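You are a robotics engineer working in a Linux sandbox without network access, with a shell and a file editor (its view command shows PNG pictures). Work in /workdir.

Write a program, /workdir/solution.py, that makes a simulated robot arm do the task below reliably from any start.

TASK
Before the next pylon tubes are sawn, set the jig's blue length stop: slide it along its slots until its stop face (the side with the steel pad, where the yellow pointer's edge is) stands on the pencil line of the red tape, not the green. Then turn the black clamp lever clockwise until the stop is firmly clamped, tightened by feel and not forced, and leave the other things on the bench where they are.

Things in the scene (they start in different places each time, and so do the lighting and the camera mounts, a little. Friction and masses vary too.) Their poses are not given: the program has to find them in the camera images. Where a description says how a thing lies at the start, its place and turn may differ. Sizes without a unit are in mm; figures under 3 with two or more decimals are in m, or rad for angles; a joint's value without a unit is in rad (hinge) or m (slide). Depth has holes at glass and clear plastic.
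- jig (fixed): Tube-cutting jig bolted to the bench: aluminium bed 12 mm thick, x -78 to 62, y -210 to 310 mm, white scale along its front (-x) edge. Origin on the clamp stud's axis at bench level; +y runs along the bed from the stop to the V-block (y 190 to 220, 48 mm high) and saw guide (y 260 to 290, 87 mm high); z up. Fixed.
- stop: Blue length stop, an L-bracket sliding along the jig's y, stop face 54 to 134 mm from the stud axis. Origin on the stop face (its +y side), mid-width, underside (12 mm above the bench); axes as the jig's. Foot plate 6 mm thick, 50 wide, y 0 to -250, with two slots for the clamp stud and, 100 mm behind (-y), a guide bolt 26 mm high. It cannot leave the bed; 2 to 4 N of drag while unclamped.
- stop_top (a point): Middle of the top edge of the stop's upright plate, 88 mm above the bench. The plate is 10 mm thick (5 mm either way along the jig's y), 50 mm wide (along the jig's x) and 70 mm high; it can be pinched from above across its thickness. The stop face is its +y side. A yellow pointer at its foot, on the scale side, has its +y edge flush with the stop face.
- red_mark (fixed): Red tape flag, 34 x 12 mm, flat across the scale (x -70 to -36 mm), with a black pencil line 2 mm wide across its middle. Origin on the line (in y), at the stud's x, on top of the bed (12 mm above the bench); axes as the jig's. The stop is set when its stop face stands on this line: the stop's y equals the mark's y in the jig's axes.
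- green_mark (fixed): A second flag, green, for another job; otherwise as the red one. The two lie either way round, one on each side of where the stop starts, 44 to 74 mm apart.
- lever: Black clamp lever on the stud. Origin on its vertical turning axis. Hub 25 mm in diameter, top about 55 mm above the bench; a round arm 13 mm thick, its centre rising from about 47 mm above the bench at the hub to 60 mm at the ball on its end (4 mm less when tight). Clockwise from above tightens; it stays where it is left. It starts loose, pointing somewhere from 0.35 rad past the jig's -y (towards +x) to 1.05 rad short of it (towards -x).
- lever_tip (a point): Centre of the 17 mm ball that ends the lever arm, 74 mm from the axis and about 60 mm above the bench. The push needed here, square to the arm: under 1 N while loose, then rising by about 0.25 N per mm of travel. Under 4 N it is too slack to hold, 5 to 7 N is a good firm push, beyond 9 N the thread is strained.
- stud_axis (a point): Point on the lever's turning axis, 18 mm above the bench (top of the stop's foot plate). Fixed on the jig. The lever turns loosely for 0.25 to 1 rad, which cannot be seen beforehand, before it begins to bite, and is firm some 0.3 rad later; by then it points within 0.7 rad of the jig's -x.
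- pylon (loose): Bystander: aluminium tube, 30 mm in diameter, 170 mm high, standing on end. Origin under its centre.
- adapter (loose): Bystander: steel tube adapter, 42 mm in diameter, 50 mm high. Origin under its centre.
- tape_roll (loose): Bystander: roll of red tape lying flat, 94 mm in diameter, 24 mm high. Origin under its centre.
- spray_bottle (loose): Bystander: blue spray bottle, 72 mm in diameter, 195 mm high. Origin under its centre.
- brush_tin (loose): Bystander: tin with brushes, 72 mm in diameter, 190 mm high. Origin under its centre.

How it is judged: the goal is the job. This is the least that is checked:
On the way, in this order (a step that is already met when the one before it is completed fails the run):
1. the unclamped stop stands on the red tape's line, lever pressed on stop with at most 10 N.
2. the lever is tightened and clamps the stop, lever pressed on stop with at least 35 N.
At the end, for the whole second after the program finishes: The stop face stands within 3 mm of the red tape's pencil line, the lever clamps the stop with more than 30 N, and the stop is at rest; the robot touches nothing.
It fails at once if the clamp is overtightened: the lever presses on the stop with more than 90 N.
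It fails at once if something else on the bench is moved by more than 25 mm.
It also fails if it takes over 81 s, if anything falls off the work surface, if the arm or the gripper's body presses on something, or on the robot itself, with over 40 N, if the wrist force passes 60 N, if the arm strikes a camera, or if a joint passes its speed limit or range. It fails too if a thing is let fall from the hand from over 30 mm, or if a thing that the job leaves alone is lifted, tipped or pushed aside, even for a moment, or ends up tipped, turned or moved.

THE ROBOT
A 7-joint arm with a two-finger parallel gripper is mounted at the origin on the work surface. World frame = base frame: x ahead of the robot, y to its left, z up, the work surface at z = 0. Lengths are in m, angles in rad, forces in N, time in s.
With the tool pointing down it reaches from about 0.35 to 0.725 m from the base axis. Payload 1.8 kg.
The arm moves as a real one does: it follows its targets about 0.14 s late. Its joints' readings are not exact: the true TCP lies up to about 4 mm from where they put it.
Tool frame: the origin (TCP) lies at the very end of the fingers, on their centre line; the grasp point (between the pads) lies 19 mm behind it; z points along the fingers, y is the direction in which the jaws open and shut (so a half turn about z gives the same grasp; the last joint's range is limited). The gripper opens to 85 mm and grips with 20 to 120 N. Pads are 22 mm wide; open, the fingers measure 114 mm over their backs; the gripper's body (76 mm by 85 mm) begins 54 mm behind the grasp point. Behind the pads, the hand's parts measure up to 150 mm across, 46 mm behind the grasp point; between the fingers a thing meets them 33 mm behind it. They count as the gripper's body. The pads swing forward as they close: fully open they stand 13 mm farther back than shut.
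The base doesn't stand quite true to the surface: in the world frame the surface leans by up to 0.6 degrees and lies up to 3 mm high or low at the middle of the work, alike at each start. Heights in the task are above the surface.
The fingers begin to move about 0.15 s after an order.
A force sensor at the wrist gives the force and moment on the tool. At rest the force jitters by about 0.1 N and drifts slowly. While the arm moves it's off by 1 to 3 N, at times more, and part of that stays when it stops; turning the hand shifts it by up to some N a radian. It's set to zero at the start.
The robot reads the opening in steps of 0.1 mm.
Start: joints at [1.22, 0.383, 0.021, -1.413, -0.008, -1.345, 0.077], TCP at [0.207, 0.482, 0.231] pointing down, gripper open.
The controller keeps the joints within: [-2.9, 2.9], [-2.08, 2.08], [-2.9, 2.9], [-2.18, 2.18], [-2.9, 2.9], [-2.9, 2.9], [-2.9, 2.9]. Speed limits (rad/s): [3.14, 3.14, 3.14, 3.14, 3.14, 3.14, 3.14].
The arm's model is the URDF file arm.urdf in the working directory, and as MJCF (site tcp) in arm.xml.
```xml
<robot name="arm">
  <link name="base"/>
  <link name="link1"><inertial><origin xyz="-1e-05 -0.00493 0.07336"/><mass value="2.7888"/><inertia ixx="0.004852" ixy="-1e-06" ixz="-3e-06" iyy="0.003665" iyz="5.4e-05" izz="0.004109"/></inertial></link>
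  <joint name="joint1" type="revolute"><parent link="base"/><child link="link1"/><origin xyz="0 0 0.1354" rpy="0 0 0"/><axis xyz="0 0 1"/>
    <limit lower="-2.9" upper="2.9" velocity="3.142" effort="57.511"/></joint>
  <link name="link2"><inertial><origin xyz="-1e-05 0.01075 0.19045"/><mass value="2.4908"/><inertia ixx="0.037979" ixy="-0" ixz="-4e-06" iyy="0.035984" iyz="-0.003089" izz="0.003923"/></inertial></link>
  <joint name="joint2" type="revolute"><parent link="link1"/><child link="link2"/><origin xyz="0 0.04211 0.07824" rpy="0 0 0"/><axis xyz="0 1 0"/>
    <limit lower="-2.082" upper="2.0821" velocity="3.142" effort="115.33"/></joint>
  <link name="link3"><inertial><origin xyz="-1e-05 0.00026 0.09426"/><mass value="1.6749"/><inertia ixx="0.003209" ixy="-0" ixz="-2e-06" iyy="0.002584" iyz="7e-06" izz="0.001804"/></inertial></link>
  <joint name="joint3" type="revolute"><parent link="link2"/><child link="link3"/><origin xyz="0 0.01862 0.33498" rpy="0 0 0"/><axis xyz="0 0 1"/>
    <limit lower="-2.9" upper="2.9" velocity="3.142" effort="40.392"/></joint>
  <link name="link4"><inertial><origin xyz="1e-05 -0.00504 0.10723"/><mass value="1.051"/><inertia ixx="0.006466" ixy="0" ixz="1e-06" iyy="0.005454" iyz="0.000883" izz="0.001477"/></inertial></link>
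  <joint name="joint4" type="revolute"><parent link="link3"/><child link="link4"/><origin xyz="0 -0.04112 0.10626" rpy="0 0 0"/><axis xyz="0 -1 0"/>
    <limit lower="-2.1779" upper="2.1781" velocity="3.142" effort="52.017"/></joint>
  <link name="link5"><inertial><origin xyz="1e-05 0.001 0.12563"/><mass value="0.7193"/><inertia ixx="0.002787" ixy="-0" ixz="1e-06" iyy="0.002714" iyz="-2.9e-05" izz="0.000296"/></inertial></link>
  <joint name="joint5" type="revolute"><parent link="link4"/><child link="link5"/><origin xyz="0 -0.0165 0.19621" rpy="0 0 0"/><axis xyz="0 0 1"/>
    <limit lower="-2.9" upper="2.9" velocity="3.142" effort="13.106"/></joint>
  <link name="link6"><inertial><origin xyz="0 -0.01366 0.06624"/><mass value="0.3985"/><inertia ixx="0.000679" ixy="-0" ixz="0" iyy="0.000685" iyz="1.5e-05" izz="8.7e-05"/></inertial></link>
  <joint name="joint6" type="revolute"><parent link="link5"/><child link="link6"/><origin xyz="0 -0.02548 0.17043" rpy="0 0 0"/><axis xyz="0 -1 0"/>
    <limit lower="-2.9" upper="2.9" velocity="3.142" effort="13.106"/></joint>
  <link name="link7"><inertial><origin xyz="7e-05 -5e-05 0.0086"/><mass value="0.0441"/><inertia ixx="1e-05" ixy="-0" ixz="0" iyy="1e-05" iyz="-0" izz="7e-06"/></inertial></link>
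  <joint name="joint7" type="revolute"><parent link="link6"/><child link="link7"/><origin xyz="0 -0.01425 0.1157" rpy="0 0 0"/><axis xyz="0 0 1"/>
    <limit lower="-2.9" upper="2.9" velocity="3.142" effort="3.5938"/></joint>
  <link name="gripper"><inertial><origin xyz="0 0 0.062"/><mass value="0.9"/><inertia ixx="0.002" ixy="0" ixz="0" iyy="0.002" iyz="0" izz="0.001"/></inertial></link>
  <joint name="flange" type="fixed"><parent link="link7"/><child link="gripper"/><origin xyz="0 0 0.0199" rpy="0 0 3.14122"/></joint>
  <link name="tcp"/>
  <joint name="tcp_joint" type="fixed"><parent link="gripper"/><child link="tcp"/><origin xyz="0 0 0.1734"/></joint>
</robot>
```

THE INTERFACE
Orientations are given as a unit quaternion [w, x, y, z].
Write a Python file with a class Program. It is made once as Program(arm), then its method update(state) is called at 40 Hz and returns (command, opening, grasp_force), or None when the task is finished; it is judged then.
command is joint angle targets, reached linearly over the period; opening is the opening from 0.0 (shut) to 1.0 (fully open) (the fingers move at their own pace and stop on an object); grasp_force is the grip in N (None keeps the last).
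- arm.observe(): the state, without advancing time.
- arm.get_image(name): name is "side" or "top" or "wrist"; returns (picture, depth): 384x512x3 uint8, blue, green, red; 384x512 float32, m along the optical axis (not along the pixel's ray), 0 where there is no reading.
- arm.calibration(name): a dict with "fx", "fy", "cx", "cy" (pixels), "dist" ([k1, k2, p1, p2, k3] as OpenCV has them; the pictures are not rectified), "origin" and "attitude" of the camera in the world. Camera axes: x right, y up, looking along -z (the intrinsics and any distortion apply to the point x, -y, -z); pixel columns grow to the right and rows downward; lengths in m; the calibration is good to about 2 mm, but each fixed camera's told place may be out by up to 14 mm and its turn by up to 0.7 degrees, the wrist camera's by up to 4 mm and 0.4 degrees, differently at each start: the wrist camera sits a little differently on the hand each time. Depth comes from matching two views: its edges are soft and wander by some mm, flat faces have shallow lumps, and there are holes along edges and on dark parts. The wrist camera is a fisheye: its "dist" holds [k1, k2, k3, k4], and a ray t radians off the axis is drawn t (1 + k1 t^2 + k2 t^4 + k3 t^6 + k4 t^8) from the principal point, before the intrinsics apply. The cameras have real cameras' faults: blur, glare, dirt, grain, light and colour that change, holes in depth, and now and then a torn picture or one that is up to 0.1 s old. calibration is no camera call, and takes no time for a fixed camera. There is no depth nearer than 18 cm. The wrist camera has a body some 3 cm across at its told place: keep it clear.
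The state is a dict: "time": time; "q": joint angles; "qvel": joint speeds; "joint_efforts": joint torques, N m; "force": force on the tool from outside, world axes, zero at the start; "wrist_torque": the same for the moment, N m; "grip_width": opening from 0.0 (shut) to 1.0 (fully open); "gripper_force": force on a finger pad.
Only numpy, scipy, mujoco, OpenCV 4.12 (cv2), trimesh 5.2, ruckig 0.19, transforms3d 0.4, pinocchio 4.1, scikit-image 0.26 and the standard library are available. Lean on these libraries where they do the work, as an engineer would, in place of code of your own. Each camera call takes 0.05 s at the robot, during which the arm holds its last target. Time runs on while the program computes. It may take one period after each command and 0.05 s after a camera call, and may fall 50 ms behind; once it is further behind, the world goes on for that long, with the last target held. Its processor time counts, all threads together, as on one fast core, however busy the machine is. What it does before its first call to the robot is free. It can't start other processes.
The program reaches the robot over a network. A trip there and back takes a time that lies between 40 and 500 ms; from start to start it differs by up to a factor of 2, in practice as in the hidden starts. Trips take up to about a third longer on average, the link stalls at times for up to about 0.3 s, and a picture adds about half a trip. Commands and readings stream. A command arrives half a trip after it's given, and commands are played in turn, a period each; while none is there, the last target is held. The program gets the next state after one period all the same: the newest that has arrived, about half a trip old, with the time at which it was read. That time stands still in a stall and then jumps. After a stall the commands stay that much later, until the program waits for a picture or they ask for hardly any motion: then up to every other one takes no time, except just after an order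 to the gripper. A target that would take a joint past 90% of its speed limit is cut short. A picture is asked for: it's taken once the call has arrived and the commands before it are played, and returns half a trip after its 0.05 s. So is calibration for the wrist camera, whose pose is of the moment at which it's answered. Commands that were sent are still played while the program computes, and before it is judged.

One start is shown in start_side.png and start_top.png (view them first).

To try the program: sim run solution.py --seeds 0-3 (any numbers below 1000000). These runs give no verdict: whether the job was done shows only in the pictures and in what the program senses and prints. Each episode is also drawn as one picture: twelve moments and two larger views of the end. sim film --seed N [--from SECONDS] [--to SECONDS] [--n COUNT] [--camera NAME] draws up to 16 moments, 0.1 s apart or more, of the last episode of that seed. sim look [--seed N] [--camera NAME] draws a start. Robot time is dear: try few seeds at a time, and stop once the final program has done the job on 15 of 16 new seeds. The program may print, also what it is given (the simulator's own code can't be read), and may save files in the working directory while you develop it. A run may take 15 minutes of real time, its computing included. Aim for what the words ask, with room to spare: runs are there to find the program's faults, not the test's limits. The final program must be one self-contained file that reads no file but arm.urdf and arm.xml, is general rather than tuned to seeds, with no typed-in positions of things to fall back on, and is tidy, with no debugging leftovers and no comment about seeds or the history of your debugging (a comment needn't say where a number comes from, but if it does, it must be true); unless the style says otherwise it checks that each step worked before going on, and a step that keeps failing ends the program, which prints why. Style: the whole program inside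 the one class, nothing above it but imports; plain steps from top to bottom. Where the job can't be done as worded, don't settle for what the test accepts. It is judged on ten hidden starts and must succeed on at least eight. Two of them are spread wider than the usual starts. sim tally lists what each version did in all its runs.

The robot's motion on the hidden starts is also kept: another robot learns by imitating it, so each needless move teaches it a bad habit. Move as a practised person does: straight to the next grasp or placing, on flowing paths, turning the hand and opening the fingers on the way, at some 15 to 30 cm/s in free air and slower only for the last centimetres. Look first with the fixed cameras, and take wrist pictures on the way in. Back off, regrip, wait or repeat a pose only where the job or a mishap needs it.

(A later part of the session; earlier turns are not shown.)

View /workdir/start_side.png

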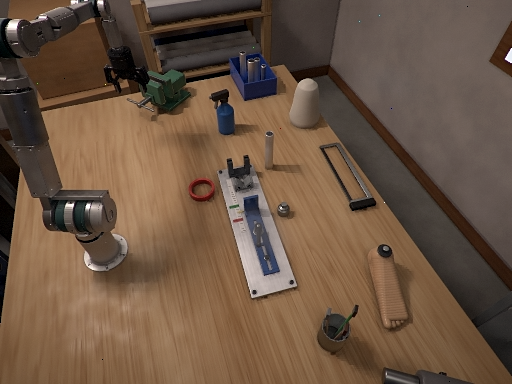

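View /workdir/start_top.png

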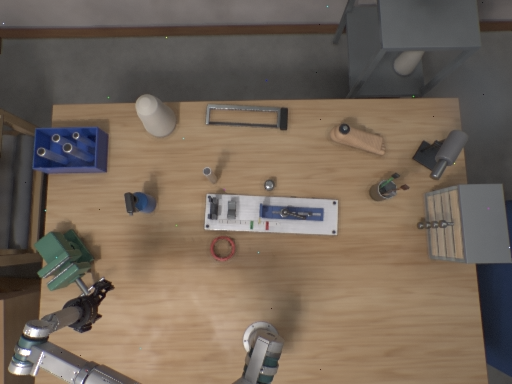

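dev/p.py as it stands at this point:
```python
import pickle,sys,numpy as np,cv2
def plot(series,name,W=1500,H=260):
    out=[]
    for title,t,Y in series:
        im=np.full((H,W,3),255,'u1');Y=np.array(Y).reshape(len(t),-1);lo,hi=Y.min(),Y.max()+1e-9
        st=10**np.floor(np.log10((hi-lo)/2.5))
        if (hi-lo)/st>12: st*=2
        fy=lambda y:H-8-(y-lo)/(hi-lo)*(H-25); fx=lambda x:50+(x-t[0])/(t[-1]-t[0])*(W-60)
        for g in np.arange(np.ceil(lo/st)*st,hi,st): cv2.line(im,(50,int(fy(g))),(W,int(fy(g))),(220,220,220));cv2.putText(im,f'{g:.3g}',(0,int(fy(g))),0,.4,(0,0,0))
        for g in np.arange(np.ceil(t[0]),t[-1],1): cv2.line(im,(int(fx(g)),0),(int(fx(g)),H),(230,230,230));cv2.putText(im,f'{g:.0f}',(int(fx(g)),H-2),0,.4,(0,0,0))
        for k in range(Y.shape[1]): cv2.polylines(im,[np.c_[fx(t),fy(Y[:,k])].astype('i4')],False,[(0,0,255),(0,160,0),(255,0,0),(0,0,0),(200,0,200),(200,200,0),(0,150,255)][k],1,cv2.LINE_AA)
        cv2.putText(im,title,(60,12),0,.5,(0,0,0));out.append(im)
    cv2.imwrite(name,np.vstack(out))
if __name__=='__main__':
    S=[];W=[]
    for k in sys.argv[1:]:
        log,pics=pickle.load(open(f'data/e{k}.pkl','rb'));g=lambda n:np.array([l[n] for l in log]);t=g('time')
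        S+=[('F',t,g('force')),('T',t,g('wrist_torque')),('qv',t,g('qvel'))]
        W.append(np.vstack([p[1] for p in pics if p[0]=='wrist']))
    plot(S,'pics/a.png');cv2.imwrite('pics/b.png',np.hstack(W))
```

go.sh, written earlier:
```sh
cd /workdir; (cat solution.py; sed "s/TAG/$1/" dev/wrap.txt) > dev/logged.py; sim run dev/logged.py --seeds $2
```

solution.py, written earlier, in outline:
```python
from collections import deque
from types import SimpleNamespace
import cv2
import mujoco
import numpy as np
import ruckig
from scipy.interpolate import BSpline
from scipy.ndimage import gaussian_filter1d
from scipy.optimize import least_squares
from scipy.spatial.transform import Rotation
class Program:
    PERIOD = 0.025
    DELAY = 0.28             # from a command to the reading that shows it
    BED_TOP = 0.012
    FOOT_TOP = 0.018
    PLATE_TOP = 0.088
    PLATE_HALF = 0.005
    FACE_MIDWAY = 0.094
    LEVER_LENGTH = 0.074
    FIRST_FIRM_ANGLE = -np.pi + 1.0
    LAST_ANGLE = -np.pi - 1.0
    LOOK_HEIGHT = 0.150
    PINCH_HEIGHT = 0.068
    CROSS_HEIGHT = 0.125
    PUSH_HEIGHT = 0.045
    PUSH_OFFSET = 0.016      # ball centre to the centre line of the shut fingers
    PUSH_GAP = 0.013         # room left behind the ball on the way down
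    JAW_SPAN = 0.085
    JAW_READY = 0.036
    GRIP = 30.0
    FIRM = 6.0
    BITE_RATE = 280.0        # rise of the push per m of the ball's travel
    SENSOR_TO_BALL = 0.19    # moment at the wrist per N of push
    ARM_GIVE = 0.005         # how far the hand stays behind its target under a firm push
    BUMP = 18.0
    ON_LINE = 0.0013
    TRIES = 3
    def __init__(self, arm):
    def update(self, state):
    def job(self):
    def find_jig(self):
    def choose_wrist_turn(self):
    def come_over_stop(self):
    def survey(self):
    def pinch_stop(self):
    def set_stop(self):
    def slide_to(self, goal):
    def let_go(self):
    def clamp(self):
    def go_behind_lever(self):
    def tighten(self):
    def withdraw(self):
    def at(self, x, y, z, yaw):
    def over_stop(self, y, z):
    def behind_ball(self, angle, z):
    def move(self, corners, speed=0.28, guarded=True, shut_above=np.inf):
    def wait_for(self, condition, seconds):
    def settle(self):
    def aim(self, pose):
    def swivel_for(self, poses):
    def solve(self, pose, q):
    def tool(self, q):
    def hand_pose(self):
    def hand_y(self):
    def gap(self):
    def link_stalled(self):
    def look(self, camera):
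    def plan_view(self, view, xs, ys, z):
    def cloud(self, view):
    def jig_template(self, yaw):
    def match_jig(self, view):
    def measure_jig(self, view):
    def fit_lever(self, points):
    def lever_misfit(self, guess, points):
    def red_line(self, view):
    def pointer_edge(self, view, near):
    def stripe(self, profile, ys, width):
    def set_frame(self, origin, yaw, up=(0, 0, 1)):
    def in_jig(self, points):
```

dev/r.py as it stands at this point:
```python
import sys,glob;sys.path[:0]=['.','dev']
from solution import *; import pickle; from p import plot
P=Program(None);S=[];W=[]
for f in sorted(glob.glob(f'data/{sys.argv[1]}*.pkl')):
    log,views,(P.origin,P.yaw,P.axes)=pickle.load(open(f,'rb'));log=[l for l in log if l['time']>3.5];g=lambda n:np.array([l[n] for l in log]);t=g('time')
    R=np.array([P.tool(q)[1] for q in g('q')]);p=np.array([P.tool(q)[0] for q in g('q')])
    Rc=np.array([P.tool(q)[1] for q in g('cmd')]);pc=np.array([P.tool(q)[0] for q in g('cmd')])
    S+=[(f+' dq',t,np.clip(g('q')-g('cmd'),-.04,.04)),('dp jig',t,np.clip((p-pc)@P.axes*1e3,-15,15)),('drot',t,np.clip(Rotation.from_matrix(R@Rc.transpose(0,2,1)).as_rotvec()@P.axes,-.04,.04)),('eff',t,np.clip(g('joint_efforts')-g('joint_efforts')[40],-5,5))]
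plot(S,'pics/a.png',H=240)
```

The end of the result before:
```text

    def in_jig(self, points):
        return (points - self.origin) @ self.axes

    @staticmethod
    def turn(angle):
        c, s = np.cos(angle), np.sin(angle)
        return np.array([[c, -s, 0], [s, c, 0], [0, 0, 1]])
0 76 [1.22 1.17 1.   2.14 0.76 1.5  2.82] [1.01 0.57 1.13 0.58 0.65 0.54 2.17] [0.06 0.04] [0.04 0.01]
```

```bash
cd /workdir; sed -i "s/print('FINAL miss mm'/print('FINAL turn',round(s.half_turn),'miss mm'/" dev/wrap.txt; bash dev/go.sh c 7-12 | grep -v "drawn\|lever \["
cat > dev/l.py <<'E'
import sys,glob;sys.path[:0]=['.','dev']
from solution import *; import pickle; from p import plot
np.set_printoptions(precision=2,suppress=True,linewidth=200)
P=Program(None);S=[]
for f in sorted(glob.glob(f'data/{sys.argv[1]}*.pkl')):
    L,views,(P.origin,P.yaw,P.axes)=pickle.load(open(f,'rb'))
    i=[k for k,l in enumerate(L) if l['step'] =='clamp'];log=L[i[0]:i[-1]+40];g=lambda n:np.array([l[n] for l in log]);t=g('time')
    p=P.in_jig(np.array([P.tool(q)[0] for q in g('q')]));an=np.unwrap(np.arctan2(p[:,1],p[:,0]))-np.arctan2(16,74);e=np.c_[np.cos(an),np.sin(an),0*an]@P.axes.T;b=np.cross([0,0,1],e)
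    k=np.argmax(p[:,2]<.06);T=g('wrist_torque');F=g('force');T=T-np.median(T[k-8:k+4],0);F=F-np.median(F[k-8:k+4],0)
    push=(T*e).sum(1)/.19;ff=(F*b).sum(1);j=push.argmax()
    c=np.argmax((np.convolve(push,np.ones(4)/4,'same')>.5)&(p[:,2]<.05));k2=(push>1.3)&(np.arange(len(t))<j)&(np.arange(len(t))>c)
    print(f,'peak push %.2f (force ch %.2f) angle %.2f bite mm %.1f gap mm %.1f'%(np.convolve(push,np.ones(3)/3,'same').max(),ff[j-3:j+2].mean(),(an[j]%(2*np.pi))-2*np.pi,74*(an[k2].max()-an[j]),74*(an[k+6]-an[c])),'qmax',abs(np.array([l['q'] for l in L])).max(0))
    S+=[(f,t,np.c_[push,ff,F[:,2],p[:,2]*50,g('grip_width')*8.5])]
plot(S[:8],'pics/a.png',W=1200,H=240)
E
python dev/l.py c_
```

View /workdir/pics/a.png

```text
seed 7: ran (17.2 s, 0.06 s of it while the program computed)
  peaks (forces smoothed over 0.04 s; joint_speed as a share of its limit): {'wrist_N': 11.52, 'joint_speed': 0.61}
  printed:
    match 0.9460271000862122 [ 0.476944   -0.02549962  0.        ] -0.14159265358980377
    measure [16.2886, 0.012, 0.0041, -0.0023, 0.0879, 326.0]
       stripe 0.012 6.4151735 6.166411
       stripe 0.004 5.199884 5.0228934
    survey -1.7962283757866082 0.0887200919136177 0.06600000000000003 0.08847009191361771
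       stripe 0.012 6.094938 6.2675014
       stripe 0.004 6.7246857 6.411923
    slide [ 0.0891  0.065   0.0874 -0.0004]
       stripe 0.012 9.183308 9.331055
       stripe 0.004 6.3391404 6.8608336
    slide [ 0.0673  0.0645  0.0656 -0.0091]
    tight 6.1409794586338515 -2.9702975153874225
       stripe 0.012 8.907578 8.265584
       stripe 0.004 6.3976736 6.3144546
    FINAL turn 3 miss mm 0.25 t 13.1
    saved c_477_-21
seed 8: ran (16.27 s, 0.08 s of it while the program computed)
  peaks (forces smoothed over 0.04 s; joint_speed as a share of its limit): {'wrist_N': 9.57, 'joint_speed': 0.6}
  printed:
    match 0.929729163646698 [ 0.54788728 -0.07337399  0.        ] 0.15840734641019516
    measure [14.1302, -0.02, 0.0025, -0.0037, 0.0877, 268.0]
       stripe 0.012 8.2644 8.64416
       stripe 0.004 5.376641 5.7132874
    survey -1.8177744722616975 0.09776807523106816 0.11850000000000008 0.09801807523106817
       stripe 0.012 9.794104 10.15834
       stripe 0.004 7.0230646 7.17652
    slide [ 0.0999  0.1188  0.0979 -0.0021]
       stripe 0.012 9.55782 10.169699
       stripe 0.004 7.2433715 7.3833
    slide [0.1205 0.119  0.1187 0.0057]
    tight 6.090569006866893 -2.715074829126176
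       stripe 0.012 9.576459 9.5134325
       stripe 0.004 6.622586 6.5420923
    FINAL turn -3 miss mm 0.0 t 12.8917
    saved c_549_-71
seed 9: ran (16.52 s, 0.12 s of it while the program computed)
  peaks (forces smoothed over 0.04 s; joint_speed as a share of its limit): {'wrist_N': 12.6, 'joint_speed': 0.56}
  printed:
    match 0.9045068621635437 [ 0.54788728 -0.04937399  0.        ] 0.15840734641019516
    measure [16.0223, -0.018, 0.0011, -0.0024, 0.0876, 290.0]
       stripe 0.012 5.5557637 5.3274264
       stripe 0.004 5.138746 4.8930326
    survey -2.439234148309115 0.09683831481066923 0.11600000000000008 0.09658831481066925
       stripe 0.012 6.817388 6.915231
       stripe 0.004 6.721587 6.4961424
    slide [0.0951 0.1158 0.0961 0.0017]
       stripe 0.012 7.6717916 6.8864355
       stripe 0.004 6.892224 6.74929
    slide [ 0.1153  0.1163  0.1165 -0.    ]
    tight 6.037214476880992 -3.017387066486442
       stripe 0.012 6.6848516 6.823423
       stripe 0.004 5.764508 5.7932487
    FINAL turn 3 miss mm 1.0 t 12.375
    saved c_533_-51
seed 10: ran (16.72 s, 0.12 s of it while the program computed)
  peaks (forces smoothed over 0.04 s; joint_speed as a share of its limit): {'wrist_N': 8.78, 'joint_speed': 0.52}
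  printed:
    match 0.9261386394500732 [ 0.54647887 -0.03308511  0.        ] -0.1915926535898036
    measure [16.8807, 0.024, -0.0004, -0.0033, 0.0877, 250.0]
       stripe 0.012 7.6481333 8.074447
       stripe 0.004 6.258119 6.189317
    survey -1.8548796061780826 0.09416654786178755 0.12500000000000008 0.09416654786178756
       stripe 0.012 9.497747 9.304974
       stripe 0.004 8.2112465 8.031863
    slide [ 0.0953  0.1238  0.0924 -0.0011]
       stripe 0.012 9.460098 9.353879
       stripe 0.004 8.442744 7.893385
    slide [0.1268 0.1238 0.1239 0.0086]
    tight 6.031122522167861 -2.6109759119693727
       stripe 0.012 8.579382 8.547713
       stripe 0.004 7.8142357 7.7125053
    FINAL turn 3 miss mm 0.5 t 12.825
    saved c_555_-35
seed 11: ran (17.67 s)
  peaks (forces smoothed over 0.04 s; joint_speed as a share of its limit): {'wrist_N': 9.28, 'joint_speed': 0.56}
  printed:
    match 0.6348284482955933 [ 0.48003753 -0.11254791  0.        ] -0.24159265358980342
    measure [16.5687, 0.006, 0.0088, -0.0106, 0.0878, 187.0]
       stripe 0.012 5.3106112 5.3357196
       stripe 0.004 5.0359683 4.9961057
    survey -1.8761408275409193 0.08685701996621786 0.12350000000000008 0.08710701996621788
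       stripe 0.012 6.882981 7.039223
       stripe 0.004 6.9658217 6.8356557
    slide [0.0857 0.1228 0.0863 0.0011]
       stripe 0.012 8.137794 7.54582
       stripe 0.004 6.851126 7.00041
    slide [0.1217 0.1228 0.1223 0.0031]
    tight 6.012832169606013 -3.012473522968
       stripe 0.012 7.3986945 7.1869674
       stripe 0.004 6.504343 6.0281444
    FINAL turn 3 miss mm -0.25 t 13.6417
    saved c_501_-109
seed 12: ran (16.42 s)
  peaks (forces smoothed over 0.04 s; joint_speed as a share of its limit): {'wrist_N': 12.71, 'joint_speed': 0.55}
  printed:
    match 0.9033517837524414 [0.48247887 0.11891489 0.        ] -0.1915926535898036
    measure [8.4953, 0.022, -0.0004, -0.0036, 0.0878, 299.0]
       stripe 0.012 5.859122 5.5275445
       stripe 0.004 5.448243 5.399907
    survey -1.8833915674861488 0.09195052023901625 0.11700000000000008 0.09170052023901626
       stripe 0.012 5.2430477 5.096626
       stripe 0.004 4.784184 4.819866
    slide [ 0.093   0.118   0.0919 -0.001 ]
       stripe 0.012 4.5756655 4.6600914
       stripe 0.004 4.6818233 4.698045
    slide [0.1178 0.118  0.1167 0.0074]
    tight 6.0149687024475 -2.6353325244308796
       stripe 0.012 4.803467 5.192958
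       stripe 0.004 4.308204 4.3352494
    FINAL turn 3 miss mm -0.75 t 12.3833
    saved c_483_118
6 run
data/c_477_-21.pkl peak push 6.53 (force ch 7.07) angle -2.87 bite mm 14.7 gap mm 8.6 qmax [1.23 0.47 0.31 2.09 0.18 1.34 2.74]
data/c_483_118.pkl peak push 6.27 (force ch 6.43) angle -2.53 bite mm 17.4 gap mm 6.6 qmax [1.23 0.59 0.03 1.98 0.02 1.34 2.52]
data/c_501_-109.pkl peak push 6.34 (force ch 5.93) angle -2.91 bite mm 16.3 gap mm 10.1 qmax [1.23 0.53 0.51 2.04 0.32 1.34 2.7 ]
data/c_533_-51.pkl peak push 6.21 (force ch 6.71) angle -2.91 bite mm 15.8 gap mm 6.9 qmax [1.23 0.59 1.   2.02 0.59 1.34 2.76]
data/c_549_-71.pkl peak push 6.83 (force ch 7.35) angle -2.67 bite mm 18.3 gap mm 7.5 qmax [1.23 0.95 0.8  1.6  0.69 1.34 2.72]
data/c_555_-35.pkl peak push 6.28 (force ch 6.42) angle -2.52 bite mm 16.4 gap mm 10.1 qmax [1.23 0.62 0.31 1.83 0.21 1.34 2.68]
```

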